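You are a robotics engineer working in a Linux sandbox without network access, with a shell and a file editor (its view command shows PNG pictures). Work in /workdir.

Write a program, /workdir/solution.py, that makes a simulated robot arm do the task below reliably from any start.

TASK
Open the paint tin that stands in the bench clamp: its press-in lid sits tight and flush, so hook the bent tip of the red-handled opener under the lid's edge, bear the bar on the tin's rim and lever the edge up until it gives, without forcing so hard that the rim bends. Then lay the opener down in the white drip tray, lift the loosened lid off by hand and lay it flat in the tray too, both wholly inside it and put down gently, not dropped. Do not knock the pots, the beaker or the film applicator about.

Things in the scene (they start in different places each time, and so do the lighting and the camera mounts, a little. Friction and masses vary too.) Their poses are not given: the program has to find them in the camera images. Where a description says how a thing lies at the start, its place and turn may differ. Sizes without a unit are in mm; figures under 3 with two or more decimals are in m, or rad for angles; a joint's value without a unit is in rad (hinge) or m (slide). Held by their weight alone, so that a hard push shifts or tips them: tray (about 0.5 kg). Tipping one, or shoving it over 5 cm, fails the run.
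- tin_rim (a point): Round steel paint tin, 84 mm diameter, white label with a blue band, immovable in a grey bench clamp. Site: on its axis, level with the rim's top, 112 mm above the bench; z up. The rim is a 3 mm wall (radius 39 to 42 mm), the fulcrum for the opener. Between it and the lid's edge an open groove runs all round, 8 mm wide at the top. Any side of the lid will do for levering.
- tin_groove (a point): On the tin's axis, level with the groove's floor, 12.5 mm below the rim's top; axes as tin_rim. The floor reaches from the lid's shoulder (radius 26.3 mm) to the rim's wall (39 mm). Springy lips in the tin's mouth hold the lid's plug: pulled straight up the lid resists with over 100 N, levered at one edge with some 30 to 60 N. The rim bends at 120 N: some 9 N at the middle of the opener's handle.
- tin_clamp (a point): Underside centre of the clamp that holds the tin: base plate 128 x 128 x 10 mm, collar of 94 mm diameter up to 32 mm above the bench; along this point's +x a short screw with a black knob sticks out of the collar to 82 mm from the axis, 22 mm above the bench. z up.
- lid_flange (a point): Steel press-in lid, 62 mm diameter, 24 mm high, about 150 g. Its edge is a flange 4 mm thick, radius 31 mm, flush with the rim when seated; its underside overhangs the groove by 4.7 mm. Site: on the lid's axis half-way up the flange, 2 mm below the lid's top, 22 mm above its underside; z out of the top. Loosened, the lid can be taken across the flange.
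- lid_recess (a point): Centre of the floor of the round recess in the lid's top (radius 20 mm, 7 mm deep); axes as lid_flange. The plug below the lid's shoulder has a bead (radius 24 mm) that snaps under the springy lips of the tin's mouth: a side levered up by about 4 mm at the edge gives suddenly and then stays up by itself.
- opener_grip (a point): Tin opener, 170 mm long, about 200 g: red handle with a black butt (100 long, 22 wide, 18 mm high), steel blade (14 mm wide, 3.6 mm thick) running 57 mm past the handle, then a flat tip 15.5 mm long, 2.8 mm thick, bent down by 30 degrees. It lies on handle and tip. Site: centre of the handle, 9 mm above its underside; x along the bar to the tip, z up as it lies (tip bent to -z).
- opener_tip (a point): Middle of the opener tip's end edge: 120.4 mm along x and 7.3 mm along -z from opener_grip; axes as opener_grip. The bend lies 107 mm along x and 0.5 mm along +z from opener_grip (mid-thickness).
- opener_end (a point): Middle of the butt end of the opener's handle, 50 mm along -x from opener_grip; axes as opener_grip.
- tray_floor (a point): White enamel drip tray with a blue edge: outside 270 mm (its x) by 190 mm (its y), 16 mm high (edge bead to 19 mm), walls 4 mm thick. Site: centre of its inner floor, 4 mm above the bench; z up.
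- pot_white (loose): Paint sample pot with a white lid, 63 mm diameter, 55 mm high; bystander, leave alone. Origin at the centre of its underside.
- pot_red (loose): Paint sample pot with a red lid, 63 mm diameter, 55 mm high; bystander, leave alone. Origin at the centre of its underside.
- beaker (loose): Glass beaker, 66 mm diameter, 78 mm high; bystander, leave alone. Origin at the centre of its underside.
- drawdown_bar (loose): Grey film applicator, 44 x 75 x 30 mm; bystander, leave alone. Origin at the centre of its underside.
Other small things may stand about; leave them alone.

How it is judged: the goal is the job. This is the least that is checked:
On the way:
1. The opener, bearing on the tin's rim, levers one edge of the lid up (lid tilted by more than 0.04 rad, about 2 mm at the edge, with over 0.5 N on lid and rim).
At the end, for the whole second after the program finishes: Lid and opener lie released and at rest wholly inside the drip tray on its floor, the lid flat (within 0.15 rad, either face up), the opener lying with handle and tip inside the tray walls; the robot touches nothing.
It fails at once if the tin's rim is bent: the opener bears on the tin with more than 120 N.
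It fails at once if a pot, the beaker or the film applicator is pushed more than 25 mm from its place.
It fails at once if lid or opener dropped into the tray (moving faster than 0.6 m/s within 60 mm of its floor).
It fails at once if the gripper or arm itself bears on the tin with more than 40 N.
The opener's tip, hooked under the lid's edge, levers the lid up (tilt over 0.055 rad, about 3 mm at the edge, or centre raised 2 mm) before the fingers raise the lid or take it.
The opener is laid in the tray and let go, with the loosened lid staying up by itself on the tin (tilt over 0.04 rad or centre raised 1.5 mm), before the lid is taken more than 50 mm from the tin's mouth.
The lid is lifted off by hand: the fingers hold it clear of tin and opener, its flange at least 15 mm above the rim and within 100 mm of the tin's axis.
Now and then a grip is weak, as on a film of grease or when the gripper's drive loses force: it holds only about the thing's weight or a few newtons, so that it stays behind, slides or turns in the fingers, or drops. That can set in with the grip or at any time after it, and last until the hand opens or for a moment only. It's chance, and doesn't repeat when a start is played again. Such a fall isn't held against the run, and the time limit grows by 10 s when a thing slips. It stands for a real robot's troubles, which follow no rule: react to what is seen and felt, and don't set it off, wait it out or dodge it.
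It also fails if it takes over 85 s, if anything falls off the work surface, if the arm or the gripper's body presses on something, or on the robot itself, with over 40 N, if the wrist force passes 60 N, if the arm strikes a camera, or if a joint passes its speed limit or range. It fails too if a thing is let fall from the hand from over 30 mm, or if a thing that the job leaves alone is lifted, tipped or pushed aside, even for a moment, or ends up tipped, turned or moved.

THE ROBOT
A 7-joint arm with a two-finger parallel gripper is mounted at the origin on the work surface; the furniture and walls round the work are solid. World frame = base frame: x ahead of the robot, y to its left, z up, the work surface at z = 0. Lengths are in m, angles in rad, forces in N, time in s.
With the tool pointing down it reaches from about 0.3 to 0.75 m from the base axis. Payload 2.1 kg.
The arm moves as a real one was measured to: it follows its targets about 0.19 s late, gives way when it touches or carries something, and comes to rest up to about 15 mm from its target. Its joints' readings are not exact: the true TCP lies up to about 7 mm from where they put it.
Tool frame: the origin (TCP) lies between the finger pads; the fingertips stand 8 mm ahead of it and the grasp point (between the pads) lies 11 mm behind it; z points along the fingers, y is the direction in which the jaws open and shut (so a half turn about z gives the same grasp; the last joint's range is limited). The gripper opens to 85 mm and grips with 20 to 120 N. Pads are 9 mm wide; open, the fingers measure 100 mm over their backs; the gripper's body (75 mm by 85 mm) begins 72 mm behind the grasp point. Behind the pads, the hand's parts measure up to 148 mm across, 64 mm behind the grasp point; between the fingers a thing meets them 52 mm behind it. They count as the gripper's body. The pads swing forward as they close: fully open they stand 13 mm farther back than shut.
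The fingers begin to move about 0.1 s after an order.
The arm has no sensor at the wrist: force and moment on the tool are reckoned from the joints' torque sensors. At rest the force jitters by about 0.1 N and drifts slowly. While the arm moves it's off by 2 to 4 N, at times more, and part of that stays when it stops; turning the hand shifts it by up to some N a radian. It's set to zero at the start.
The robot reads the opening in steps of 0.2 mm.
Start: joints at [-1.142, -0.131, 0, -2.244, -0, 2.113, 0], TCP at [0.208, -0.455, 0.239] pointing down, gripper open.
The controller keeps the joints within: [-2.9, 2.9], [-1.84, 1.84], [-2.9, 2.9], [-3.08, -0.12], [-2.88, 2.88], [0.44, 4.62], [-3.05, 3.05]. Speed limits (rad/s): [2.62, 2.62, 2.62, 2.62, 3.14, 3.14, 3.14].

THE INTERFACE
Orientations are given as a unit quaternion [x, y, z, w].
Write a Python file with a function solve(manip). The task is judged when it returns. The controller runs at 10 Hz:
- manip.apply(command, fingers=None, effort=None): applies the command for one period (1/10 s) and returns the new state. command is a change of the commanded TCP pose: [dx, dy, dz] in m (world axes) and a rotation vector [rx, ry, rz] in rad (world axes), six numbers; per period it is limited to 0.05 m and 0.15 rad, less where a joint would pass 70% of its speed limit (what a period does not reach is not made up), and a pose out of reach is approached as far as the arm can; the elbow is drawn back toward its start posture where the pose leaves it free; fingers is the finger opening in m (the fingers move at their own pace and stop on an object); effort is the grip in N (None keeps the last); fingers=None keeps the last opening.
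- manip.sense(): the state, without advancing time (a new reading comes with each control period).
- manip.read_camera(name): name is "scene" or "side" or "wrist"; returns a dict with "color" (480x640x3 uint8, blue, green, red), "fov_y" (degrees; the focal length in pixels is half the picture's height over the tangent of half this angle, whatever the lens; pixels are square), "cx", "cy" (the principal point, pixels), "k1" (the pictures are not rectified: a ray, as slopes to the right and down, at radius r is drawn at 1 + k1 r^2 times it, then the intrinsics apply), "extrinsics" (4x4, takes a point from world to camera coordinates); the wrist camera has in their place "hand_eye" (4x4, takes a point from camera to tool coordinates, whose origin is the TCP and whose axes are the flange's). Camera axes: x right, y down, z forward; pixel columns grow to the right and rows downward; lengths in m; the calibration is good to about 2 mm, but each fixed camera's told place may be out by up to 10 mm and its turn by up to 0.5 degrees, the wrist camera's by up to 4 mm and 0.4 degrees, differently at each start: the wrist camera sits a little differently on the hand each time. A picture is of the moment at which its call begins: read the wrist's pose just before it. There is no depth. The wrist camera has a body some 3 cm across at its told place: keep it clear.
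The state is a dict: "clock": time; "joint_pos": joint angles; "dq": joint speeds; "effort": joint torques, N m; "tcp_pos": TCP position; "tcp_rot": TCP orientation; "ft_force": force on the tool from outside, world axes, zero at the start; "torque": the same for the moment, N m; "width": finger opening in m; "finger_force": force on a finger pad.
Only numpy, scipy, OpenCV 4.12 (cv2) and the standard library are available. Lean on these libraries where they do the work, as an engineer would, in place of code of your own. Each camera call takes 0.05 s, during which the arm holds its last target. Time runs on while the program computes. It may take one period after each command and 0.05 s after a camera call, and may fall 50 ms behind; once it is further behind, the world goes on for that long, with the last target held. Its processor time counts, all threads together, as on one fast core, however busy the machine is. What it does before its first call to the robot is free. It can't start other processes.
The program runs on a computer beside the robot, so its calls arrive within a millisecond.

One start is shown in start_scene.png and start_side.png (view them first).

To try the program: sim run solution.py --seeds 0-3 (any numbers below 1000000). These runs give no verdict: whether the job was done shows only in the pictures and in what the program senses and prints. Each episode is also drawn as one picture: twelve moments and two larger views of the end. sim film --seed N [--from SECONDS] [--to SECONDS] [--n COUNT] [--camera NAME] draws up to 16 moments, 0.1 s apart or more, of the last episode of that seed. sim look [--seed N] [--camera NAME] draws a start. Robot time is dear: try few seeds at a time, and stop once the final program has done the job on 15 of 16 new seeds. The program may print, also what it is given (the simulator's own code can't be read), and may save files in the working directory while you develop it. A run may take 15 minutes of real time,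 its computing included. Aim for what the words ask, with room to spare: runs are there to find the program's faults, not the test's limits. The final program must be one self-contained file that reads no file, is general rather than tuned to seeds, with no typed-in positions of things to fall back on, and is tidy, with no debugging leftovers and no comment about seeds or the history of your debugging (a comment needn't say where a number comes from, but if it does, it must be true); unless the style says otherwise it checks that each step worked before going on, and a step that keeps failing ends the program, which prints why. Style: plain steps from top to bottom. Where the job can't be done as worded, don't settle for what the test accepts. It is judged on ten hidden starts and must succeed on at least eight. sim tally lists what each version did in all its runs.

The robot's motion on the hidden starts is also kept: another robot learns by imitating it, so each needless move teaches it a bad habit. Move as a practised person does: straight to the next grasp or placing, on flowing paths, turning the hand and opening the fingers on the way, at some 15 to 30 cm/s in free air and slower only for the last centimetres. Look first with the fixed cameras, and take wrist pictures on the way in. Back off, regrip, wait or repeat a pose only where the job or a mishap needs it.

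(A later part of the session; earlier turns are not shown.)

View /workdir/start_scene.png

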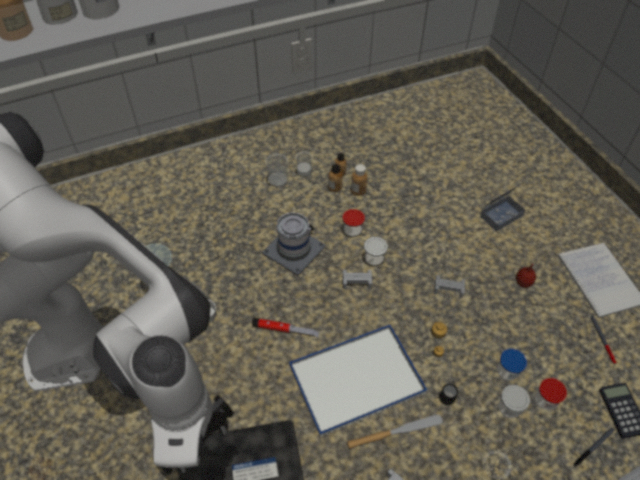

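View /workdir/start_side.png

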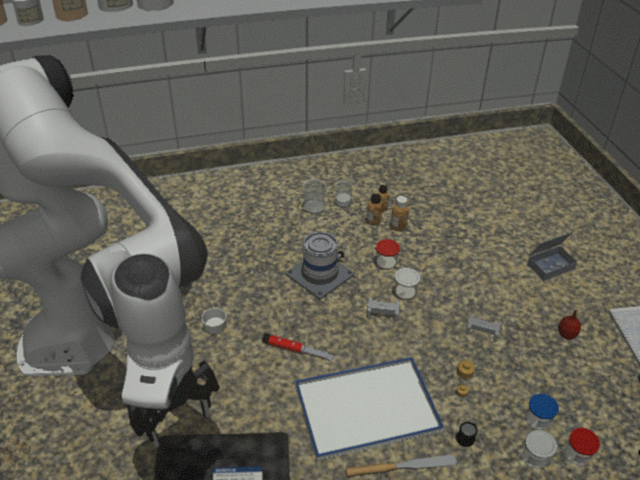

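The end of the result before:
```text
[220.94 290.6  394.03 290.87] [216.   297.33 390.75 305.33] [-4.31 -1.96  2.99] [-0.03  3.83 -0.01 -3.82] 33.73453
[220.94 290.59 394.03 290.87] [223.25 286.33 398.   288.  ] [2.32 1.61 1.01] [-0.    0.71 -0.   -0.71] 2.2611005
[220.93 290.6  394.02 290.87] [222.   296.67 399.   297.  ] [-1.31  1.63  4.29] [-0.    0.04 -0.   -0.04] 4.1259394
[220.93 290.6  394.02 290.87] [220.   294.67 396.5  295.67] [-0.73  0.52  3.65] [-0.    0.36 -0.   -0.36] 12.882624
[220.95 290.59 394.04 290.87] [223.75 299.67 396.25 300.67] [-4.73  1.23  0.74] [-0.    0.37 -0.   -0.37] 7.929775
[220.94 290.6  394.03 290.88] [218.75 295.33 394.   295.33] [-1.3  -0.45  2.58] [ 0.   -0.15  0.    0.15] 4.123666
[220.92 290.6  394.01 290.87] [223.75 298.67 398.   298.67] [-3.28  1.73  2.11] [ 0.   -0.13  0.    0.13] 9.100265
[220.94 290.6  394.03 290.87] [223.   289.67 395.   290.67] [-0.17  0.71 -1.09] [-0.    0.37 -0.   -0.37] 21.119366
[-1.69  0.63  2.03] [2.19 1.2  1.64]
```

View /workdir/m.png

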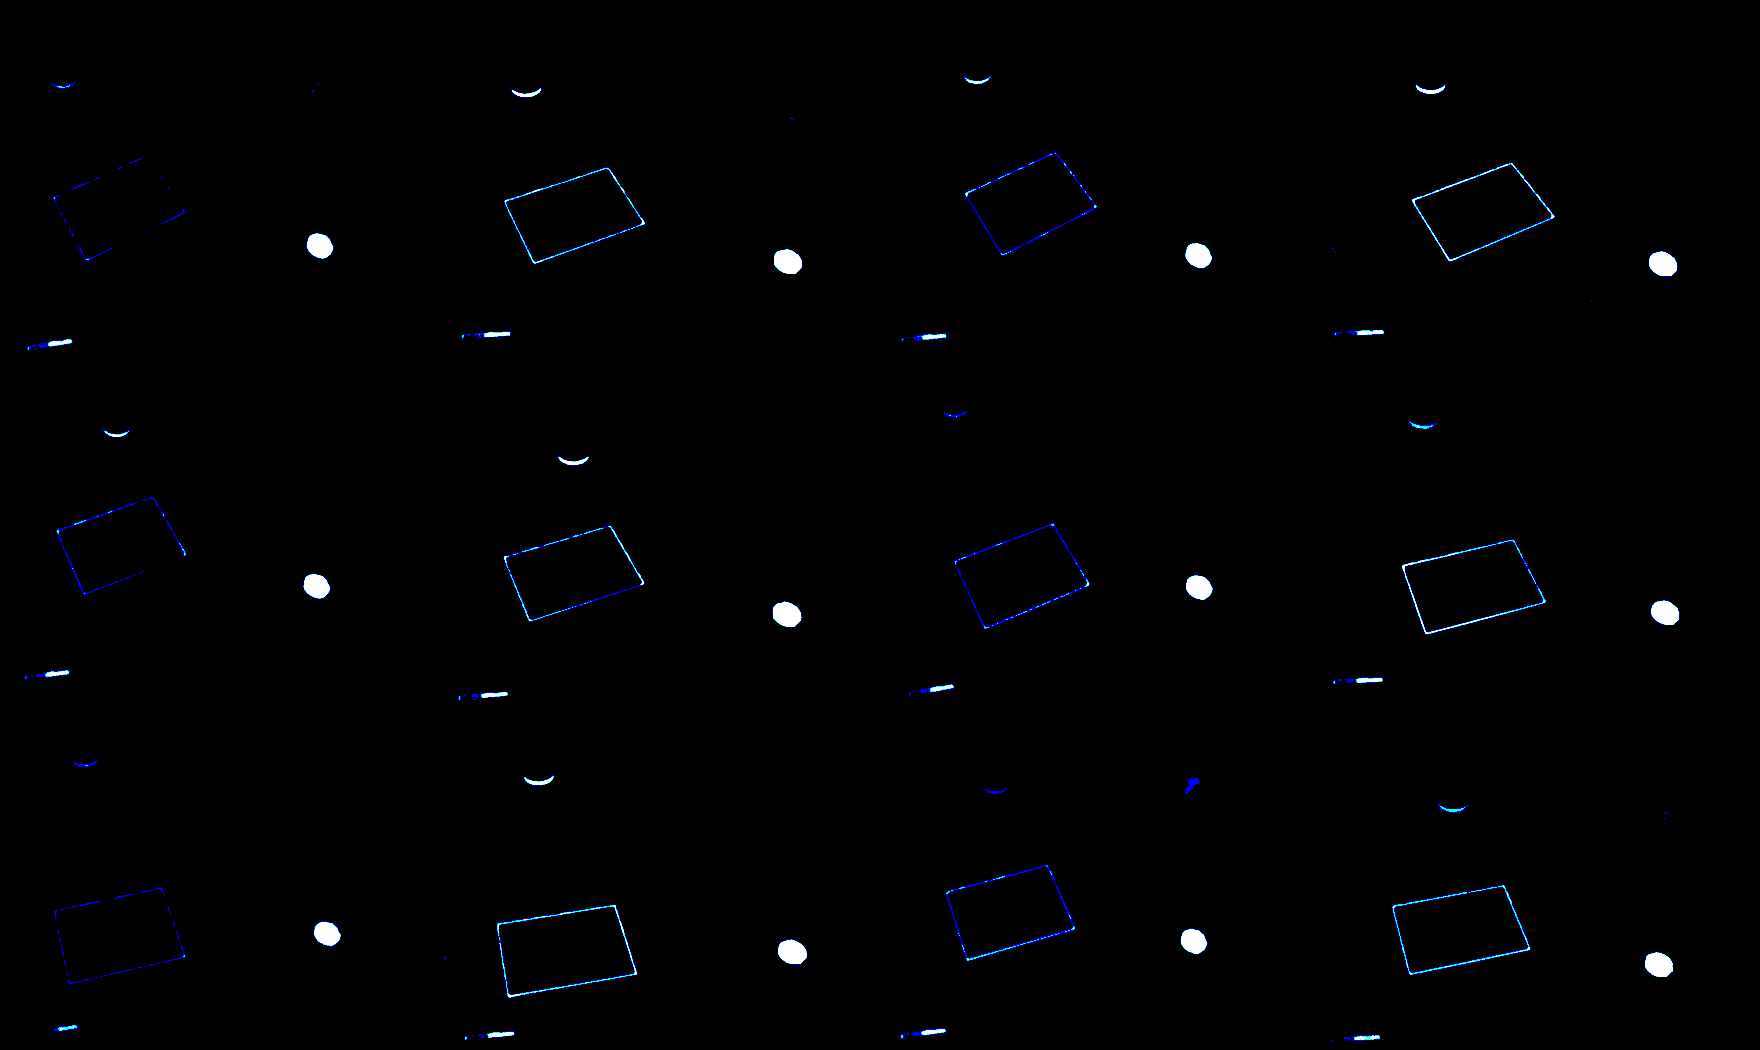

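```bash
cd /workdir; cat > lib.py <<'E'
import cv2
import numpy as np
from scipy.ndimage import gaussian_filter1d, map_coordinates
from scipy.optimize import least_squares
from scipy.spatial.transform import Rotation as Rot

cv2.setNumThreads(1)
rad = np.radians
UP = np.array([0.0, 0.0, 1.0])

# The tin and its lid.
RIM_Z, RIM_OUTER, RIM_INNER = 0.112, 0.042, 0.039
FLANGE_R, RECESS_R, GROOVE_DEPTH, LID_HEIGHT = 0.031, 0.020, 0.0125, 0.024
BAND_Z = 0.068

# The opener, in the axes of opener_grip.
BEND = rad(30)
TIP = np.array([0.1204, 0.0, -0.0073])
TIP_DIR = np.array([np.cos(BEND), 0.0, -np.sin(BEND)])
TIP_NORMAL = np.array([np.sin(BEND), 0.0, np.cos(BEND)])
TIP_EDGE = TIP + 0.0014 * TIP_NORMAL
HEEL = TIP - 0.0115 * TIP_DIR - 0.0014 * TIP_NORMAL
RIVETS = np.array([[0.028, 0.0, 0.0093], [-0.006, 0.0, 0.0093]])
GRIP = np.array([0.011, 0.0, 0.002])
LEAN = rad(25)

PAD_CORNERS = np.array([[-0.0045, 0.0427, -0.006], [-0.0045, -0.0427, -0.006]])


class Failed(Exception):
    """A step that cannot be made to work."""


def along(heading):
    return np.array([np.cos(heading), np.sin(heading), 0.0])


def bar_rot(heading, pitch):
    return Rot.from_euler("ZY", [heading, pitch]).as_matrix()


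def hand_rot(heading, pitch):
    return bar_rot(heading, pitch) @ np.diag([-1.0, 1.0, -1.0])


def azimuth(p):
    return np.arctan2(p[1], p[0])


def wrap(angle):
    return (angle + np.pi) % (2 * np.pi) - np.pi


class View:
    def __init__(self, cam, R, eye):
        self.img, self.R, self.eye = cam["color"], R, eye
        self.f = self.img.shape[0] / 2 / np.tan(rad(cam["fov_y"]) / 2)
        self.centre, self.k1 = np.array([cam["cx"], cam["cy"]]), cam["k1"]

    def project(self, points):
        q = (points - self.eye) @ self.R
        u = q[..., :2] / np.maximum(q[..., 2:], 1e-3)
        r2 = np.minimum((u * u).sum(-1, keepdims=True), 2.0)
        return u * (1 + self.k1 * r2) * self.f + self.centre

    def on_plane(self, pixels, z):
        u = drawn = (np.asarray(pixels, float) - self.centre) / self.f
        for _ in range(6):
            u = drawn / (1 + self.k1 * (u * u).sum(-1, keepdims=True))
        ray = np.concatenate([u, np.ones_like(u[..., :1])], -1) @ self.R.T
        return self.eye + ray * (z - self.eye[2]) / ray[..., 2:]

    def sample(self, points):
        """Colours seen at a 2-D array of points; NaN outside the picture."""
        return cv2.remap(self.img.astype(np.float32), self.project(points).astype(np.float32), None,
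                         cv2.INTER_LINEAR, borderValue=(np.nan,) * 3)


def blobs(mask, least):
    n, labels, stats, _ = cv2.connectedComponentsWithStats(mask.astype(np.uint8))
    for i in range(1, n):
        x, y, w, h, area = stats[i]
        if area >= least:
            yield np.argwhere(labels[y:y + h, x:x + w] == i)[:, ::-1] + [x, y]


def blue_blobs(view):
    img = cv2.GaussianBlur(view.img.astype(np.float32), (0, 0), 0.8) + 8
    blueness = np.log(img[..., 0] / img[..., 2])
    blueness -= np.median(blueness[::4, ::4])
    for level in (0.6, 0.45, 0.33):
        yield from blobs(blueness > level, 30)


def red_mask(img):
    b, g, r = cv2.split(img.astype(np.int16))
    return r > 2 * np.maximum(b, g) + 15


def rectangle(points):
    (x, y), (a, b), turn = cv2.minAreaRect((points[:, :2] * 1000).astype(np.float32))
    return np.array([x, y, 0]) / 1000, max(a, b) / 1000, min(a, b) / 1000, rad(turn + 90 * (a < b))


def find_tray(view):
    for pixels in blue_blobs(view):
        centre, length, width, turn = rectangle(view.on_plane(pixels, 0.018))
        if abs(length - 0.272) < 0.015 and abs(width - 0.192) < 0.015:
            return centre, wrap(2 * turn) / 2
    return None


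def find_tin(view):
    for pixels in blue_blobs(view):
        band = view.on_plane(pixels, BAND_Z)
        middle = band.mean(0)
        away = along(azimuth(middle - view.eye))
        width, depth = np.ptp(band @ np.cross(away, UP)), np.ptp(band @ away)
        if 0.06 < width < 0.1 and 0.018 < depth < 0.055 and np.hypot(*middle[:2]) < 0.85:
            grey = view.sample(np.array([band + 0.02 * UP, band, band - 0.02 * UP]))[..., 2].mean(1)
            if min(grey[0], grey[2]) > 1.5 * grey[1] and len(pixels) > 50:
                return np.r_[middle[:2] + 0.035 * away[:2], RIM_Z]
    return None


def find_opener(view):
    for pixels in blobs(red_mask(view.img), 60):
        centre, length, width, turn = rectangle(view.on_plane(pixels, 0.014))
        if 0.065 < length < 0.105 and 0.014 < width < 0.032 and np.hypot(*centre[:2]) < 0.85:
            beyond = np.outer([1, -1], length / 2 + np.array([0.004, 0.007, 0.010]))
            ends = view.sample(centre + 0.014 * UP + beyond[..., None] * along(turn)).mean((1, 2))
            heading = turn if ends[0] > ends[1] else turn + np.pi
            return centre - 0.007 * along(heading) + 0.009 * UP, heading
    return None


def find_rivets(view, near):
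    """Pixels of the handle's two rivets, front one first."""
    red = red_mask(view.img).astype(np.uint8)
    contours, tree = cv2.findContours(red, cv2.RETR_CCOMP, cv2.CHAIN_APPROX_SIMPLE)
    holes = {}
    for contour, (_, _, _, parent) in zip(contours, tree[0] if contours else []):
        if parent >= 0 and 20 < cv2.contourArea(contour) < 400:
            x, y, w, h = cv2.boundingRect(contour)
            x, y = max(x - 2, 0), max(y - 2, 0)
            patch = view.img[y:y + h + 4, x:x + w + 4].astype(np.float32)
            steel = patch[..., 1] / (patch[..., 2] + 1)
            m = cv2.moments(np.clip(steel - 0.3, 0, 0.4))
            holes.setdefault(parent, []).append([x + m["m10"] / m["m00"], y + m["m01"] / m["m00"]])
    pairs = [np.array(sorted(h, key=lambda p: p[1])) for h in holes.values() if len(h) == 2]
    return min(pairs, key=lambda p: np.linalg.norm(p - near), default=None)


def locate_opener(view, centre, heading):
    """Refine the pose of the lying opener from its rivets; their spacing gives the height."""
    def rivets(x):
        return view.project(x[:3] + RIVETS @ bar_rot(x[3], 0).T)
    guess = np.r_[centre, heading]
    seen = find_rivets(view, rivets(guess))
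    if seen is None:
        return None
    x = least_squares(lambda x: (rivets(x) - seen).ravel(), guess, method="lm").x
    return (x[:3], x[3]) if np.linalg.norm(x[:3] - centre) < 0.05 else None


def locate_held(view, origin, R, reach=0.006):
    """Pose of the opener in the hand, from its rivets and the end of its tip; view in tool axes."""
    def pose(x):
        return x[:3], R @ bar_rot(x[3], x[4])
    def pixels(x, points):
        o, r = pose(x)
        return view.project(o + points @ r.T)
    guess = np.r_[origin, 0, 0]
    seen = find_rivets(view, pixels(guess, RIVETS))
    if seen is None:
        return None
    x = least_squares(lambda x: (pixels(np.r_[x, 0], RIVETS) - seen).ravel(), guess[:4], method="lm").x
    o, r = pose(np.r_[x, 0])
    s, across = np.arange(-reach, reach, 0.0002), np.linspace(-0.005, 0.005, 11)
    line = TIP_EDGE + s[:, None] * [1, 0, 0]
    strip = view.sample(o + (line[:, None] + across[:, None] * [0, 1, 0]) @ r.T)
    slope = np.median(gaussian_filter1d(np.log(np.nan_to_num(strip) + 10), 2, axis=0, order=1), axis=1)
    edge = np.linalg.norm(slope, axis=1) + 3 * np.abs(slope[:, 0] - slope[:, 2])
    row = view.project(o + r @ line[edge.argmax()])[1]
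    fit = least_squares(lambda x: np.r_[(pixels(x, RIVETS) - seen).ravel(), pixels(x, TIP_EDGE)[1] - row],
                        np.r_[x, 0], method="lm")
    return pose(fit.x)


def mount_error(view):
    """Shift of the wrist camera from its told place, from the corners of the open pads; view in tool axes."""
    grey = cv2.GaussianBlur(view.img.max(2).astype(np.float32), (0, 0), 0.7)
    corners = []
    for (x, y), side in zip(np.round(view.project(PAD_CORNERS)).astype(int), (1, -1)):
        window = grey[y - 16:y + 30, x - 22:x + 23]
        pad = max(blobs(window < window.min() + 16, 1), key=len) + [x - 22, y - 16]
        corners.append([np.sort(side * pad[:, 0])[-4:].mean() * side, np.sort(pad[:, 1])[:3].mean()])
    fit = least_squares(lambda d: (view.project(PAD_CORNERS - d) - corners).ravel(), np.zeros(3), method="lm")
    return fit.x if np.abs(fit.fun).max() < 1.2 and np.abs(fit.x).max() < 0.007 else None


ANGLES = np.linspace(0, 2 * np.pi, 72, endpoint=False)
SPOKES = np.c_[np.cos(ANGLES), np.sin(ANGLES), 0 * ANGLES]


def spot_circles(view, centre, radii, reach):
    """Centre, at the given height and within reach, about which circles of these radii show best."""
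    half = int((reach + max(radii)) * 1000) + 3
    x, y = np.meshgrid(*[np.arange(-half, half + 1) / 1000] * 2)
    grey = np.log(view.sample(centre + np.dstack([x, y, 0 * x])).mean(2) + 10)
    gx, gy = (np.nan_to_num(cv2.Sobel(grey, cv2.CV_32F, *d) / 8) for d in ((1, 0), (0, 1)))
    weight = gx * gx + gy * gy + 0.02 ** 2
    k = int(max(radii) * 1000) + 3
    x, y = np.meshgrid(*[np.arange(-k, k + 1.0)] * 2)
    ring = sum(np.exp(-(np.hypot(x, y) - 1000 * r) ** 2 / 2) for r in radii)
    phi = 2 * np.arctan2(y, x)
    score = sum(cv2.matchTemplate(image / weight, (ring * wave).astype(np.float32), cv2.TM_CCORR)
                for image, wave in ((gx * gx - gy * gy, np.cos(phi)), (2 * gx * gy, np.sin(phi))))
    _, best, _, at = cv2.minMaxLoc(score)
    return centre + np.r_[np.array(at) - (half - k), 0] / 1000, best / ring.sum()


def circle_edges(view, centre, radius, reach, keep):
    """Pixels where the picture brightens outward most sharply, near a level circle."""
    s = np.arange(-reach, reach + 1e-6, 0.0002)
    spokes = SPOKES[keep]
    grey = np.log(view.sample(centre + spokes[:, None] * (radius + s)[:, None])[..., :2].mean(2) + 10)
    slope = gaussian_filter1d(grey, 1.5, axis=1, order=1, mode="nearest")
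    inside = np.isfinite(slope).all(1)
    slope, spokes = slope[inside], spokes[inside]
    at = slope.argmax(1)
    good = (slope.max(1) > 0.006) & (at > 0) & (at < len(s) - 1)
    return view.project(centre + spokes[good] * (radius + s[at[good]])[:, None])


def locate_tin(view, centre, reach):
    radii = (RECESS_R, FLANGE_R, RIM_INNER)
    centre, score = spot_circles(view, centre, radii + (RIM_OUTER,), reach)
    for search in (0.0025, 0.0012):
        edges = [circle_edges(view, centre, r, search, slice(None)) for r in radii]
        pixels = np.vstack(edges)
        wanted = np.repeat(radii, [len(e) for e in edges])
        if len(pixels) < 50:
            return None
        fit = least_squares(lambda c: np.linalg.norm(view.on_plane(pixels, c[2]) - c, axis=1) - wanted,
                            centre, loss="cauchy", f_scale=0.0003, x_scale=0.001, max_nfev=15)
        centre = fit.x
    print('   tin',centre*1000,round(score,2),[(len(e),round(np.median(fit.fun[wanted==r])*1000,2)) for e,r in zip(edges,radii)],(np.abs(fit.fun) < 0.0004).sum())
    return centre if (np.abs(fit.fun) < 0.0004).sum() > 45 else None


LINKS = [(0, 0.333, 0), (0, 0, -90), (0, 0.316, 90), (0.0825, 0, 90), (-0.0825, 0.384, -90), (0, 0, 90), (0.088, 0, 90)]
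DEAD_BAND = np.array([0.007, 0.009, 0.007, 0.010, 0.021, 0.021, 0.021])
LAG = 0.18


def jacobian(joints, point):
    T, columns = np.eye(4), []
    for (a, d, twist), q in zip(LINKS, joints):
        ca, sa, c, s = np.cos(rad(twist)), np.sin(rad(twist)), np.cos(q), np.sin(q)
        T = T @ [[c, -s, 0, a], [s * ca, c * ca, -sa, -d * sa], [s * sa, c * sa, ca, d * ca], [0, 0, 0, 1]]
        columns.append(np.r_[np.cross(T[:3, 2], point - T[:3, 3]), T[:3, 2]])
    return np.array(columns).T


def twist(to, start):
    return np.r_[to[0] - start[0], Rot.from_matrix(to[1] @ start[1].T).as_rotvec()]


class Arm:
    def __init__(self, manip):
        self.manip, self.state = manip, manip.sense()
        self.sent = self.tcp
        self.point = np.zeros(3)
        self.goal = np.r_[self.tcp[0], self.reachable(azimuth(-self.tcp[1][:, 0]), self.tcp[0]), 0.0]
        self.moves, self.bias, self.mount = [], np.zeros(7), np.zeros(3)
        self.fingers = self.effort = None
        self.touching = False
        self.error = np.zeros(6)

    @staticmethod
    def reachable(heading, place):
        return azimuth(place) + (heading - azimuth(place)) % (2 * np.pi)

    @property
    def now(self):
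        return self.manip.sense()["clock"]

    @property
    def tcp(self):
        return np.array(self.state["tcp_pos"]), Rot.from_quat(self.state["tcp_rot"]).as_matrix()

    @property
    def place(self):
        return self.tcp[0] + self.tcp[1] @ self.point

    def planned(self, t):
        x = self.goal.copy()
        for start, duration, change in self.moves:
            s = np.clip((t - start) / duration, 0, 1)
            x -= change * (1 - s * s * (3 - 2 * s))
        return x

    def pose(self, t):
        x = self.planned(t)
        R = hand_rot(x[3], x[4])
        return x[:3] - R @ self.point, R

    def steer_by(self, point):
        self.goal[:3] += hand_rot(*self.goal[3:]) @ (point - self.point)
        self.point = point

    def move(self, duration, place=None, heading=None, pitch=None, delay=0.0):
        goal = self.goal.copy()
        for index, value in ((slice(3), place), (3, heading), (4, pitch)):
            if value is not None:
                goal[index] = value
        self.moves.append((self.now + delay, duration, goal - self.goal))
        self.goal = goal

    def left(self):
        return max((start + duration for start, duration, _ in self.moves), default=0) + LAG - self.now

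    def tick(self):
        self.state = self.manip.sense()
        t = self.state["clock"]
        self.moves = [m for m in self.moves if m[0] + m[1] > t - 0.5]
        J = jacobian(self.state["joint_pos"], self.tcp[0])
        inverse = np.linalg.pinv(J)
        target = self.pose(t + 0.1)
        self.error = twist(self.pose(t - LAG), self.tcp)
        error = np.clip(inverse @ self.error, -0.03, 0.03)
        step = inverse @ twist(self.pose(t + 0.15), self.pose(t + 0.05))
        if not self.touching:
            self.bias = np.clip(self.bias + 0.15 * np.clip(error, -0.008, 0.008), -0.04, 0.04)
        offset = J @ (self.bias + 0.5 * error + 0.8 * DEAD_BAND * np.tanh((step + 0.5 * error) / 0.002))
        command = twist((target[0] + offset[:3], Rot.from_rotvec(offset[3:]).as_matrix() @ target[1]), self.sent)
        command /= max(1, np.linalg.norm(command[:3]) / 0.049, np.linalg.norm(command[3:]) / 0.149)
        self.sent = self.sent[0] + command[:3], Rot.from_rotvec(command[3:]).as_matrix() @ self.sent[1]
        self.state = self.manip.apply(command, fingers=self.fingers, effort=self.effort)

    def run(self, until=0.0):
        while self.left() > until:
            self.tick()

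    def wait(self, seconds):
        for _ in range(round(seconds * 10)):
            self.tick()

    def look(self):
        self.state = self.manip.sense()
        cam = self.manip.read_camera("wrist")
        R, eye = cam["hand_eye"][:3, :3], cam["hand_eye"][:3, 3] + self.mount
        p, hand = self.tcp
        return View(cam, hand @ R, p + hand @ eye), View(cam, R, eye)


def fixed_view(manip, name):
    cam = manip.read_camera(name)
    T = np.linalg.inv(cam["extrinsics"])
    return View(cam, T[:3, :3], T[:3, 3])
E
cat > off.py <<'E'
import pickle,glob,time,sys
def load(k): return pickle.load(open(f'd/run_{k}.pkl','rb'))
def fv(c):
    T=np.linalg.inv(c['extrinsics']);return View(c,T[:3,:3],T[:3,3])
def wv(s,c,m=0):
    R,e=c['hand_eye'][:3,:3],c['hand_eye'][:3,3]+m;H=Rot.from_quat(s['tcp_rot']).as_matrix()
    return View(c,H@R,s['tcp_pos']+H@e),View(c,R,e)
np.set_printoptions(precision=2,suppress=True,linewidth=200,legacy='1.25')
E
cat > t.py <<'E'
from lib import *
exec(open('off.py').read())
for f in sorted(glob.glob('d/fix_*.pkl')):
    o=pickle.load(open(f,'rb'))
    for n in('scene','side'):
        t=time.time();v=fv(o[n]);print(find_tray(v),find_tin(v),find_opener(v),round(time.time()-t,3))
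    m=mount_error(wv(o['s'],o['wrist'])[1]);print(m is None or m*1000)
log,pics=load(17683);W=[(s,c) for n,s,c in pics if n=='wrist']
m=np.array([2.3,1.6,0])/1000
for s,c in W[:3]:
    r=locate_opener(wv(s,c,m)[0],np.array([.546,-.06,.009]),1.68);print(r[0]*1000,r[1])
R0=hand_rot(0,-LEAN).T
for s,c in W[3:]:
    t=time.time();w,h=wv(s,c,m);o,r=locate_held(h,-R0@[.018,0,.002],R0);print(R0.T@o*1000,Rot.from_matrix(R0.T@r).as_euler('ZYX',True),(o+r@TIP)*1000,time.time()-t)
    t=time.time();locate_tin(w,np.array([.558,.152,.112]),.03);print(time.time()-t)
E
python3 t.py
```

```text
(array([ 0.62, -0.3 ,  0.  ]), -0.016317321156970266) [0.67 0.12 0.11] (array([ 0.61, -0.02,  0.01]), 4.852019831273332) 0.015
(array([ 0.61, -0.31,  0.  ]), -0.02262608346325834) [0.67 0.1  0.11] (array([ 0.61, -0.03,  0.01]), 4.857105436980461) 0.009
[-2.73 -2.17  0.78]
(array([ 0.57, -0.26,  0.  ]), 0.13980645307301987) [0.56 0.14 0.11] (array([ 0.55, -0.07,  0.01]), 1.6961845755290388) 0.01
(array([ 0.56, -0.26,  0.  ]), 0.14194269109667013) [0.56 0.15 0.11] (array([ 0.55, -0.06,  0.01]), 1.6782149293632427) 0.009
[ 2.17  1.63 -1.19]
(array([ 0.55, -0.17,  0.  ]), 0.11726041424527489) [0.55 0.24 0.11] (array([0.52, 0.06, 0.01]), 3.989324632303582) 0.012
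(array([ 0.56, -0.16,  0.  ]), 0.11212029695958337) [0.56 0.24 0.11] (array([0.53, 0.06, 0.01]), 3.987839786837808) 0.009
[-0.91  1.63  3.2 ]
(array([ 0.63, -0.19,  0.  ]), 0.1836144210299009) [0.62 0.21 0.11] (array([ 0.46, -0.03,  0.01]), 1.1555220280097342) 0.009
(array([ 0.63, -0.2 ,  0.  ]), 0.18038091070286755) [0.62 0.21 0.11] (array([ 0.46, -0.04,  0.01]), 1.1524849591026078) 0.008
[-0.91  0.53  1.47]
(array([ 0.55, -0.17,  0.  ]), 0.05560471880506368) [0.66 0.16 0.11] (array([0.47, 0.04, 0.01]), 0.6696844798237779) 0.011
(array([ 0.56, -0.17,  0.  ]), 0.058645278949931656) [0.67 0.16 0.11] (array([0.48, 0.04, 0.01]), 0.6637526879697899) 0.01
[-4.22  1.21 -0.9 ]
(array([ 0.57, -0.25,  0.  ]), 0.013643631217909347) [0.61 0.29 0.11] (array([0.52, 0.  , 0.01]), 0.8840917176024767) 0.011
(array([ 0.57, -0.24,  0.  ]), 0.024968023633387793) [0.6  0.29 0.11] (array([0.52, 0.01, 0.01]), 0.890214857580787) 0.01
[-1.   -0.4   1.26]
(array([ 0.49, -0.26,  0.  ]), -0.1375484087190113) [0.6  0.26 0.11] (array([0.48, 0.03, 0.01]), 4.84147297266494) 0.012
(array([ 0.49, -0.27,  0.  ]), -0.1258451473086586) [0.59 0.26 0.11] (array([0.48, 0.02, 0.01]), 4.848694924586638) 0.009
[-3.09  1.72  0.57]
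(array([ 0.56, -0.22,  0.  ]), -0.05226933008276724) [0.66 0.14 0.11] (array([ 0.48, -0.03,  0.01]), 1.7663565066971592) 0.013
(array([ 0.57, -0.22,  0.  ]), -0.05383526880373424) [0.66 0.13 0.11] (array([ 0.48, -0.04,  0.01]), 1.7715724075606203) 0.009
[-0.06  0.5  -2.88]
[550.2  -77.79   6.18] 1.6983621872046726
[551.18 -76.85   6.88] 1.6997127144578699
[550.85 -76.27   7.07] 1.7012022633950021
[-21.88   0.34  -7.35] [ 0.09 -1.17 -0.  ] [-84.25   0.53  52.74] 0.004205942153930664
0.006129026412963867
[-21.9    0.3   -7.22] [ 0.12 -0.88  0.  ] [-84.     0.54  53.16] 0.004438161849975586
   tin [558.32 143.56 109.48] 0.67 [(50, 0.03), (49, -0.02), (42, 0.06)] 106
0.015202045440673828
[-21.92   0.28  -7.28] [ 0.09 -0.44  0.  ] [-83.53   0.47  54.02] 0.003854036331176758
   tin [562.69 145.93 111.41] 0.59 [(72, 0.37), (57, -0.41), (51, -0.01)] 131
0.01141500473022461
[-21.93   0.28  -7.26] [ 0.09 -0.44  0.  ] [-83.53   0.48  53.99] 0.0038836002349853516
   tin [562.6  146.25 111.09] 0.56 [(67, 0.35), (53, -0.38), (49, 0.0)] 130
0.01196146011352539
[-21.92   0.28  -7.28] [ 0.1  -0.44  0.  ] [-83.53   0.49  54.01] 0.003879070281982422
   tin [562.55 146.18 110.94] 0.54 [(61, 0.32), (51, -0.37), (47, 0.01)] 123
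0.012508153915405273
```

```bash
cd /workdir; sed -i 's/radii = (RECESS_R, FLANGE_R, RIM_INNER)/radii = (RECESS_R+.0003, FLANGE_R-.0003, RIM_INNER+.0001)/' lib.py
cat > p3.py <<'E'

def solve(manip):
    views=[fixed_view(manip,n) for n in('scene','side')]
    tin=np.mean([find_tin(v) for v in views],0)
    centre,heading=find_opener(views[1])
    arm=Arm(manip)
    heading=arm.reachable(heading,centre)
    T=max(2.3,abs(heading-arm.goal[3])/.9)
    arm.move(T,centre+.08*UP-.02*along(heading),heading,-LEAN)
    arm.run(.9)
    w,h=arm.look(); m=mount_error(h); print('mount',m*1000); arm.mount=m
    arm.fingers=.045
    arm.run(.55)
    def aim(T):
        nonlocal centre,heading
        w,h=arm.look(); centre,hh=locate_opener(w,centre,heading); heading+=wrap(hh-heading)
        print(arm.now,'opener',centre*1000,heading,arm.error*1000)
        arm.move(T,centre+bar_rot(heading,0)@GRIP,heading)
    aim(1.3); arm.run(.75); aim(.5); arm.run(.1)
    arm.fingers,arm.effort=0,100
    arm.touching=True; arm.wait(.6); arm.touching=False
    print(arm.now,arm.error*1000,arm.state['width'],arm.state['finger_force'])
    R0=hand_rot(0,-LEAN).T; o,r=-R0@GRIP,R0
    def held():
        nonlocal o,r
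        w,h=arm.look(); o,r=locate_held(h,o,r)
        print(arm.now,'held',R0.T@o*1000,Rot.from_matrix(R0.T@r).as_euler('ZYX',True),(o+r@TIP)*1000); return w
    held()
    heading=rad(80); gam=rad(42); u=along(heading)
    def tcp_for(rr,z): return tin-rr*u+z*UP-hand_rot(heading,gam-LEAN)@(o+r@TIP)
    goal=tcp_for(.0347,.03)
    arm.move(1.1,np.r_[arm.goal[:2],goal[2]])
    arm.move(max(1.4,abs(heading-arm.goal[3])/.9),goal,heading,gam-LEAN,delay=.5)
    arm.run(.6); w=held(); tin=locate_tin(w,tin,.035)
    arm.move(.9,tcp_for(.0347,.012)); arm.run(.3)
    w=held(); tin=locate_tin(w,tin,.008)
    arm.move(.5,tcp_for(.0347,.004)); arm.run(.1)
    w=held(); tin=locate_tin(w,tin,.008)
    def rep():
        p,R=arm.tcp; d=p+R@(o+r@TIP)-tin; he=p+R@(o+r@HEEL)-tin
        th=np.degrees(np.arcsin(-(R@r@TIP_DIR)[2]))
        print('%.2f'%arm.now,'tip r %.1f y %.1f z %.1f'%(-d@u*1000,d@np.cross(UP,u)*1000,d[2]*1000),'heel %.1f %.1f'%(-he@u*1000,he[2]*1000),'th %.1f'%th,np.round(arm.error*1000,1),'F',np.round(bar_rot(heading,0).T@arm.state['ft_force'],1),'M',np.round(bar_rot(heading,0).T@arm.state['torque'],2))
    arm.move(1.2,tcp_for(.0318,-.014))
    while arm.left()>-.2: arm.tick(); rep()
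    arm.look()
    arm.touching=True
    arm.steer_by(o+r@HEEL)
    arm.move(1.2,tin-.0378*u-.0005*UP); arm.move(3.5,pitch=rad(-14)-LEAN)
    k=0
    while arm.left()>-.2:
        arm.tick(); rep(); k+=1
        if k%4==0: arm.look()
    arm.move(.8,arm.goal[:3]-.015*u+.006*UP); arm.move(.8,arm.goal[:3]+.03*UP,delay=.5)
    while arm.left()>-.2: arm.tick(); rep()
    held()
    arm.move(1.5,tin-.08*u+.03*UP,pitch=rad(-90+15)*0-rad(35)); arm.run(); arm.look()
E
cat lib.py p3.py rec.py > try.py; sim run try.py --seeds 5; python3 z.py 17683 220,420,0,200,2 $(seq 4 20)
```

View /workdir/m.png

```text
seed 5: ran (17.6 s)
  peaks (forces smoothed over 0.04 s; joint_speed as a share of its limit): {'wrist_N': 7.37, 'joint_speed': 0.43}
  printed:
    mount [ 2.5959  1.7733 -0.8093]
    2.1 opener [548.826  -76.4756   5.9037] 1.7033476844303619 [ 5.9163  4.0486 -3.1391 14.404   6.1022 -3.6727]
    2.95 opener [550.3559 -77.2147   7.1766] 1.7005725778453151 [  1.8347  -0.4412   3.0251  -5.8627 -12.6956   2.8094]
    4.15 [-3.7285  1.7776 -0.7755 -1.2143  3.9457  9.2925] 0.017278 101.10771828525074
    4.2 held [-7.9142  0.3016 -2.8303] [ 1.0739 -0.5779  0.    ] [-98.2209   2.5594  55.6383]
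    5.75 held [-7.8442  0.2905 -2.9913] [ 1.0839 -0.868  -0.0001] [-98.5002   2.5698  55.2733]
       tin [560.6683 145.0919 110.0259] 0.52 [(71, np.float64(-0.0)), (62, np.float64(-0.0)), (31, np.float64(0.0))] 145
    6.6 held [-7.3843  0.3117 -3.616 ] [ 0.9582 -4.1044  0.0018] [-101.642     2.329    49.9118]
       tin [562.1106 145.7335 110.928 ] 0.45 [(44, np.float64(0.03)), (41, np.float64(0.0)), (40, np.float64(0.02))] 120
    7.25 held [-7.4702  0.2969 -3.3119] [ 1.0572 -4.5383 -0.0053] [-102.0631    2.5214   48.7648]
       tin [561.9918 145.7029 110.7988] 0.45 [(45, np.float64(0.01)), (42, np.float64(-0.02)), (41, np.float64(-0.0))] 126
    7.35 tip r 42.8 y -6.0 z 7.3 heel 48.6 17.4 th 67.2 [-2.7  7.7 -1.8 -3.8  5.6 16.5] F [-1.2 -2.  -3.7] M [-0.27 -0.3  -0.02]
    7.45 tip r 38.7 y -2.7 z 5.7 heel 44.5 15.7 th 67.3 [-3.   9.9 -1.9 -3.1  4.3 13.7] F [-1.1 -1.7 -3. ] M [-0.28 -0.32 -0.04]
    7.55 tip r 34.6 y 2.9 z 1.4 heel 40.2 11.5 th 67.8 [-1.4  5.3 -0.4 -2.4  0.8  4.9] F [-2.7 -2.7 -2.6] M [-0.91  0.81  0.23]
    7.65 tip r 35.5 y 5.6 z -2.1 heel 41.1 8.1 th 68.2 [ 2.  -0.1  2.7  4.9 -5.4 -6.7] F [-1.7 -2.6 -3.9] M [-0.76  0.27  0.13]
    7.75 tip r 37.6 y 4.3 z -3.0 heel 43.2 7.2 th 68.2 [ 4.5 -0.   4.4 11.6 -9.8 -6.4] F [ 0.8 -1.8 -3.7] M [-0.47 -0.71  0.05]
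    7.85 tip r 38.6 y -0.0 z -2.2 heel 44.2 7.9 th 67.9 [ 4.3  2.3  3.6 12.5 -8.8  0.9] F [ 0.1 -2.3 -4.7] M [-0.28 -0.57  0.03]
    7.95 tip r 38.3 y -2.9 z -1.8 heel 44.0 8.3 th 67.6 [1.4 4.5 1.3 8.1 0.6 5.9] F [ 0.5 -1.7 -3.4] M [-0.23 -0.81  0.19]
    8.05 tip r 35.9 y -2.1 z -2.9 heel 41.6 7.2 th 67.6 [-0.7  5.3 -1.   4.4  7.3  8.2] F [-2.1 -2.7 -2.4] M [-0.71  0.36  0.13]
    8.15 tip r 36.0 y -1.8 z -3.7 heel 41.6 6.4 th 67.7 [-0.8  3.1 -2.3  4.1  6.9  3.8] F [-3.7 -2.6  1.4] M [-0.79  0.92  0.28]
    8.25 tip r 37.2 y -1.8 z -4.9 heel 42.8 5.3 th 67.8 [-0.5  3.2 -3.9  5.4  5.6  3.2] F [-2.8 -2.5  2.4] M [-0.74  0.58  0.27]
    8.35 tip r 38.1 y -1.6 z -6.0 heel 43.8 4.1 th 67.9 [-0.2  4.5 -5.1  6.7  3.9  4.8] F [-3.  -3.2  4.2] M [-0.97  0.61  0.27]
    8.45 tip r 38.0 y -1.5 z -6.8 heel 43.6 3.4 th 67.9 [ 0.1  5.6 -5.9  7.8  2.   6. ] F [-0.1 -3.2 -1.5] M [-0.85 -0.69  0.27]
    8.55 tip r 34.0 y 1.8 z -12.3 heel 39.6 -2.2 th 67.9 [ 0.2  5.5 -6.7  7.9  1.3  6. ] F [-0.5 -3.7 -2.3] M [-1.23 -0.15  0.25]
    8.65 tip r 31.9 y 6.1 z -20.0 heel 37.5 -9.9 th 68.0 [ 1.6  1.3 -2.1  6.9 -5.  -2.3] F [-5.8 -4.1  3.6] M [-1.63  2.25  0.19]
    8.75 tip r 33.9 y 4.0 z -21.2 heel 39.6 -11.1 th 67.9 [  4.1  -1.4   5.2   7.5 -16.4  -8.5] F [ 0.6 -2.3 -1.3] M [-0.71 -0.79  0.14]
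    8.85 tip r 33.4 y -0.8 z -19.6 heel 39.1 -9.5 th 67.5 [  3.    1.    6.5   6.  -14.4  -2.7] F [-0.2 -2.1 -2.3] M [-0.72 -0.49  0.04]
    9.00 tip r 33.6 y -4.8 z -16.0 heel 39.3 -5.9 th 67.4 [-2.2  2.4  4.4 -0.2  1.4  2.3] F [-1.3 -2.6 -3.4] M [-0.65 -0.04  0.04]
    9.10 tip r 33.5 y -3.7 z -16.0 heel 39.2 -5.9 th 67.5 [-3.7  2.5  2.1 -0.1  6.2  2.8] F [-1.  -2.5 -3.1] M [-0.82 -0.19  0.12]
    9.20 tip r 33.3 y -2.5 z -16.8 heel 39.0 -6.7 th 67.5 [-2.9  2.2  1.9  1.5  4.1  2. ] F [-0.  -3.7 -2.6] M [-1.28 -0.4   0.22]
    9.30 tip r 33.4 y -1.8 z -17.0 heel 39.1 -7.0 th 67.2 [-1.9  1.6  2.6  4.3  1.2  2.6] F [ 0.2 -3.3 -1.7] M [-1.33 -0.5   0.17]
    9.45 tip r 33.8 y -2.4 z -17.2 heel 39.7 -7.3 th 66.2 [-1.3  1.5  3.   6.9 -4.7  7.2] F [ 0.  -2.9 -1.9] M [-1.14 -0.5   0.1 ]
    9.55 tip r 33.0 y -3.4 z -17.3 heel 39.1 -7.5 th 65.2 [-1.9  1.9  3.4  8.4 -7.9  8.9] F [-0.9 -2.6 -2.2] M [-0.94 -0.01  0.  ]
    9.65 tip r 32.9 y -3.8 z -17.5 heel 39.2 -7.8 th 64.0 [-3.1  1.5  3.9  8.5 -8.7  8.5] F [ 0.1 -3.4 -1.4] M [-1.25 -0.44  0.17]
    9.75 tip r 32.7 y -3.7 z -17.3 heel 39.2 -7.8 th 62.5 [-3.5  1.6  4.8  7.5 -9.3  7.4] F [-0.  -3.4 -2.5] M [-1.23 -0.33  0.09]
    9.90 tip r 33.1 y -3.7 z -16.4 heel 40.0 -7.2 th 60.3 [-3.4  1.8  5.3  6.  -9.7  7.2] F [ 0.1 -2.6 -2.6] M [-0.96 -0.25  0.06]
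    10.00 tip r 32.3 y -3.5 z -15.3 heel 39.5 -6.2 th 58.6 [-3.3  2.3  4.9 10.  -9.9  7.9] F [-1.  -3.7 -3.8] M [-1.19  0.41 -0.14]
    10.10 tip r 32.4 y -3.3 z -14.8 heel 39.9 -6.0 th 56.5 [ -3.2   1.6   4.1  11.4 -10.1   7.8] F [-0.9 -3.7 -4. ] M [-1.11  0.42 -0.19]
    10.20 tip r 32.7 y -3.2 z -14.6 heel 40.5 -6.1 th 54.3 [ -2.9   2.2   4.4   8.4 -10.8   7.7] F [-0.9 -3.3 -2.9] M [-1.17  0.31 -0.22]
    10.35 tip r 33.1 y -3.1 z -14.5 heel 41.3 -6.4 th 51.3 [ -2.6   3.1   5.2   3.7 -11.3   7.7] F [-1.6 -3.4 -2.4] M [-1.17  0.56 -0.41]
    10.45 tip r 31.4 y -3.0 z -13.6 heel 40.0 -5.8 th 49.2 [ -2.5   3.6   4.9   8.4 -11.8   7.4] F [-1.7 -2.4 -3. ] M [-0.86  1.03 -0.11]
    10.55 tip r 31.2 y -2.5 z -13.1 heel 40.1 -5.7 th 46.7 [ -2.7   2.2   4.1  11.1 -11.6   5.8] F [-2.1 -3.5 -4.4] M [-1.11  1.25 -0.41]
    10.65 tip r 31.5 y -1.6 z -12.4 heel 40.7 -5.4 th 44.2 [ -2.2   2.4   4.2   9.  -10.5   4.7] F [-3.1 -3.1 -3.9] M [-1.13  1.51 -0.6 ]
    10.80 tip r 32.7 y 0.4 z -10.9 heel 42.3 -4.5 th 40.9 [-0.4  3.2  3.9  5.5 -8.9  4.6] F [-3.5 -2.8 -1.7] M [-1.29  1.29 -0.61]
    10.90 tip r 31.9 y 1.5 z -9.6 heel 41.7 -3.5 th 38.7 [ 1.1  4.1  2.7 11.4 -9.   4. ] F [-5.3 -3.2 -2.1] M [-1.49  2.24 -0.87]
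    11.00 tip r 31.9 y 3.0 z -10.8 heel 42.0 -5.1 th 36.2 [ 2.2  3.3  1.4 15.1 -9.2  3.8] F [-4.4 -3.3 -3.9] M [-0.99  2.21 -0.89]
    11.10 tip r 31.3 y 3.8 z -12.6 heel 41.7 -7.4 th 33.6 [  3.7   3.4   3.2  12.4 -11.6   4.3] F [-3.3 -3.4 -2.9] M [-1.08  1.62 -0.99]
    11.25 tip r 30.6 y 2.9 z -13.6 heel 41.2 -9.0 th 30.4 [  4.3   2.8   6.8   6.9 -13.3   4.3] F [-3.8 -4.  -1.9] M [-1.26  1.59 -1.33]
    11.35 tip r 29.1 y 2.9 z -12.5 heel 39.8 -8.2 th 28.6 [  3.6   2.7   7.   13.7 -11.1   4.2] F [-3.9 -4.6 -4.9] M [-1.03  2.59 -1.38]
    11.45 tip r 29.1 y 4.2 z -12.0 heel 40.0 -8.1 th 26.5 [  3.5   1.4   5.5  20.2 -10.3   4.5] F [-3.6 -3.9 -3.5] M [-1.18  2.17 -1.31]
    11.55 tip r 29.6 y 5.9 z -11.9 heel 40.6 -8.5 th 24.3 [  4.9   1.4   5.4  20.8 -12.4   4.9] F [-3.7 -3.8 -2.9] M [-1.14  1.92 -1.33]
    11.70 tip r 30.1 y 6.6 z -11.7 heel 41.3 -8.8 th 21.5 [  7.2   2.    6.1  16.4 -15.4   4.5] F [-3.3 -2.4 -2.3] M [-0.81  1.77 -0.96]
    11.80 tip r 29.3 y 6.3 z -11.0 heel 40.6 -8.4 th 19.9 [  7.4   2.4   6.2  18.1 -16.3   3.2] F [-5.9 -0.4 -3.5] M [-0.28  2.76 -0.8 ]
    11.90 tip r 29.0 y 6.2 z -11.2 heel 40.3 -8.9 th 18.3 [  6.9   1.9   5.7  20.6 -15.5   1.5] F [-5.7 -1.3 -3.8] M [-0.39  2.69 -0.98]
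    12.00 tip r 28.7 y 6.1 z -11.3 heel 40.1 -9.3 th 16.8 [  6.6   1.8   6.1  20.8 -14.2   0.4] F [-4.9 -2.5 -2.5] M [-0.82  2.21 -1.23]
    12.15 tip r 28.5 y 5.9 z -11.2 heel 40.0 -9.6 th 15.0 [  6.5   1.5   6.9  18.3 -14.1   0.1] F [-5.8 -2.6 -3.6] M [-0.58  2.74 -1.5 ]
    12.25 tip r 28.1 y 5.5 z -10.8 heel 39.6 -9.4 th 14.1 [  6.3   1.6   7.   18.7 -14.7  -0.4] F [-5.4 -2.9 -3.8] M [-0.69  2.76 -1.48]
    12.35 tip r 28.0 y 5.3 z -10.8 heel 39.5 -9.4 th 13.4 [  5.7   1.4   6.7  19.8 -14.3  -0.6] F [-5.7 -1.3 -4.4] M [-0.33  2.9  -1.16]
    12.45 tip r 28.1 y 5.0 z -10.6 heel 39.6 -9.4 th 12.9 [  5.5   1.4   6.8  20.  -13.4  -1.1] F [-5.7 -2.4 -5.1] M [-0.42  3.04 -1.45]
    12.60 tip r 28.5 y 3.9 z -9.7 heel 40.0 -8.6 th 12.6 [  4.9   1.6   6.6  19.2 -11.2  -1.5] F [-6.1 -1.4 -4.7] M [-0.4   3.12 -1.23]
    12.70 tip r 28.6 y 3.6 z -9.3 heel 40.1 -8.1 th 12.6 [ 4.1  2.1  6.  19.3 -8.7 -1.7] F [-6.6 -1.3 -5.3] M [-0.37  3.4  -1.25]
    12.80 tip r 28.6 y 3.5 z -9.1 heel 40.1 -8.0 th 12.5 [ 3.7  2.2  5.7 18.8 -7.5 -1.6] F [-6.8 -0.9 -5.3] M [-0.34  3.42 -1.1 ]
    12.90 tip r 28.6 y 3.5 z -9.1 heel 40.1 -8.0 th 12.5 [ 3.7  2.2  5.6 17.9 -7.4 -1.3] F [-6.5 -1.1 -5.5] M [-0.38  3.45 -1.19]
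    13.00 tip r 28.9 y 3.3 z -8.9 heel 40.4 -7.8 th 12.4 [ 3.7  2.2  5.7 16.8 -7.6 -0.8] F [-5.9 -1.5 -5.8] M [-0.4   3.38 -1.25]
    13.10 tip r 30.0 y 2.4 z -8.5 heel 41.5 -7.4 th 12.4 [ 3.7  2.4  5.6 15.8 -7.4  0.1] F [-5.5 -1.2 -6.3] M [-0.29  3.5  -1.23]
    13.20 tip r 32.2 y 0.8 z -7.9 heel 43.8 -6.8 th 12.4 [ 3.1  2.7  5.7 15.2 -6.6  2.5] F [-5.4 -2.1 -6.5] M [-0.35  3.48 -1.39]
    13.30 tip r 35.1 y -1.1 z -7.1 heel 46.6 -6.0 th 12.4 [ 2.   3.3  5.8 15.3 -4.8  6.5] F [-5.9 -2.7 -5.9] M [-0.49  3.46 -1.68]
    13.40 tip r 37.7 y -2.6 z -6.0 heel 49.3 -4.9 th 12.3 [ 0.4  3.9  6.1 15.9 -1.   9.6] F [-5.9 -2.9 -6. ] M [-0.47  3.48 -1.75]
    13.50 tip r 40.3 y -3.3 z -5.0 heel 51.8 -3.9 th 12.3 [-1.   4.1  6.2 15.7  2.5 11.4] F [-5.8 -2.9 -6.6] M [-0.33  3.65 -1.69]
    13.60 tip r 42.6 y -3.0 z -3.9 heel 54.1 -2.8 th 12.2 [-1.8  4.   6.3 15.4  2.9 11.3] F [-5.4 -3.2 -5.4] M [-0.4   3.14 -1.6 ]
    13.70 tip r 42.4 y -1.8 z 1.5 heel 53.9 2.4 th 11.6 [-1.7  4.   8.  14.1  1.9  9.1] F [-6.1 -3.  -3.4] M [-0.38  2.66 -1.66]
    13.80 tip r 42.5 y -1.1 z 7.8 heel 54.0 8.7 th 11.3 [-1.1  1.9  8.2  3.  -0.5  5.7] F [-4.7 -4.  -3.1] M [-0.53  2.33 -1.8 ]
    13.90 tip r 41.0 y -0.4 z 14.8 heel 52.5 15.6 th 11.2 [-0.5  1.3  7.6 -2.5 -1.8  4.6] F [-5.1 -3.7 -1.7] M [-0.72  2.03 -1.91]
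    14.00 tip r 38.7 y -0.2 z 21.0 heel 50.3 21.8 th 11.2 [-0.3 -0.4  6.5 -6.  -3.2  2.3] F [-4.6 -3.1  0.8] M [-0.98  1.35 -1.65]
    14.10 tip r 37.1 y -0.6 z 26.0 heel 48.7 26.9 th 11.3 [-0.8 -2.5  5.7 -5.1 -3.2 -0.4] F [-4.1 -2.3 -0.7] M [-0.61  1.74 -1.46]
    14.20 tip r 37.6 y -1.7 z 29.3 heel 49.2 30.2 th 11.5 [-1.7 -4.   5.  -2.8 -2.2 -1.6] F [-4.1 -2.8 -0.9] M [-0.61  1.8  -1.54]
    14.30 tip r 40.0 y -2.6 z 30.7 heel 51.6 31.7 th 11.5 [-2.5 -3.2  4.5 -0.2 -0.4  0.4] F [-4.  -3.4 -2.1] M [-0.5   2.1  -1.65]
    14.40 tip r 42.6 y -2.7 z 31.0 heel 54.2 31.9 th 11.4 [-2.6 -0.7  3.8  0.7  1.3  3.5] F [-4.4 -2.6 -2. ] M [-0.39  2.07 -1.4 ]
    14.50 tip r 43.3 y -2.3 z 31.2 heel 54.9 32.1 th 11.3 [-1.9  1.7  3.7 -0.4 -0.1  6.6] F [-4.9 -2.3 -2.1] M [-0.4   2.12 -1.42]
    14.55 held [-8.0281  0.3103 -2.6772] [ 1.0291 -0.2871 -0.0031] [-97.8962   2.4728  55.9926]
    log 17683
seed 5 drawn, picture: /workdir/pics/film_20_5.png
1 run
Traceback (most recent call last):
  File "/workdir/z.py", line 7, in <module>
    im=cv2.resize(W[i][2]['color'][y0:y1,x0:x1],None,fx=k,fy=k,interpolation=cv2.INTER_CUBIC); cv2.putText(im,f"{i} t={W[i][1]['clock']:.1f}",(5,im.shape[0]-8),0,.7,(0,255,0),2); ims.append(im)
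                  ~^^^
IndexError: list index out of range
```

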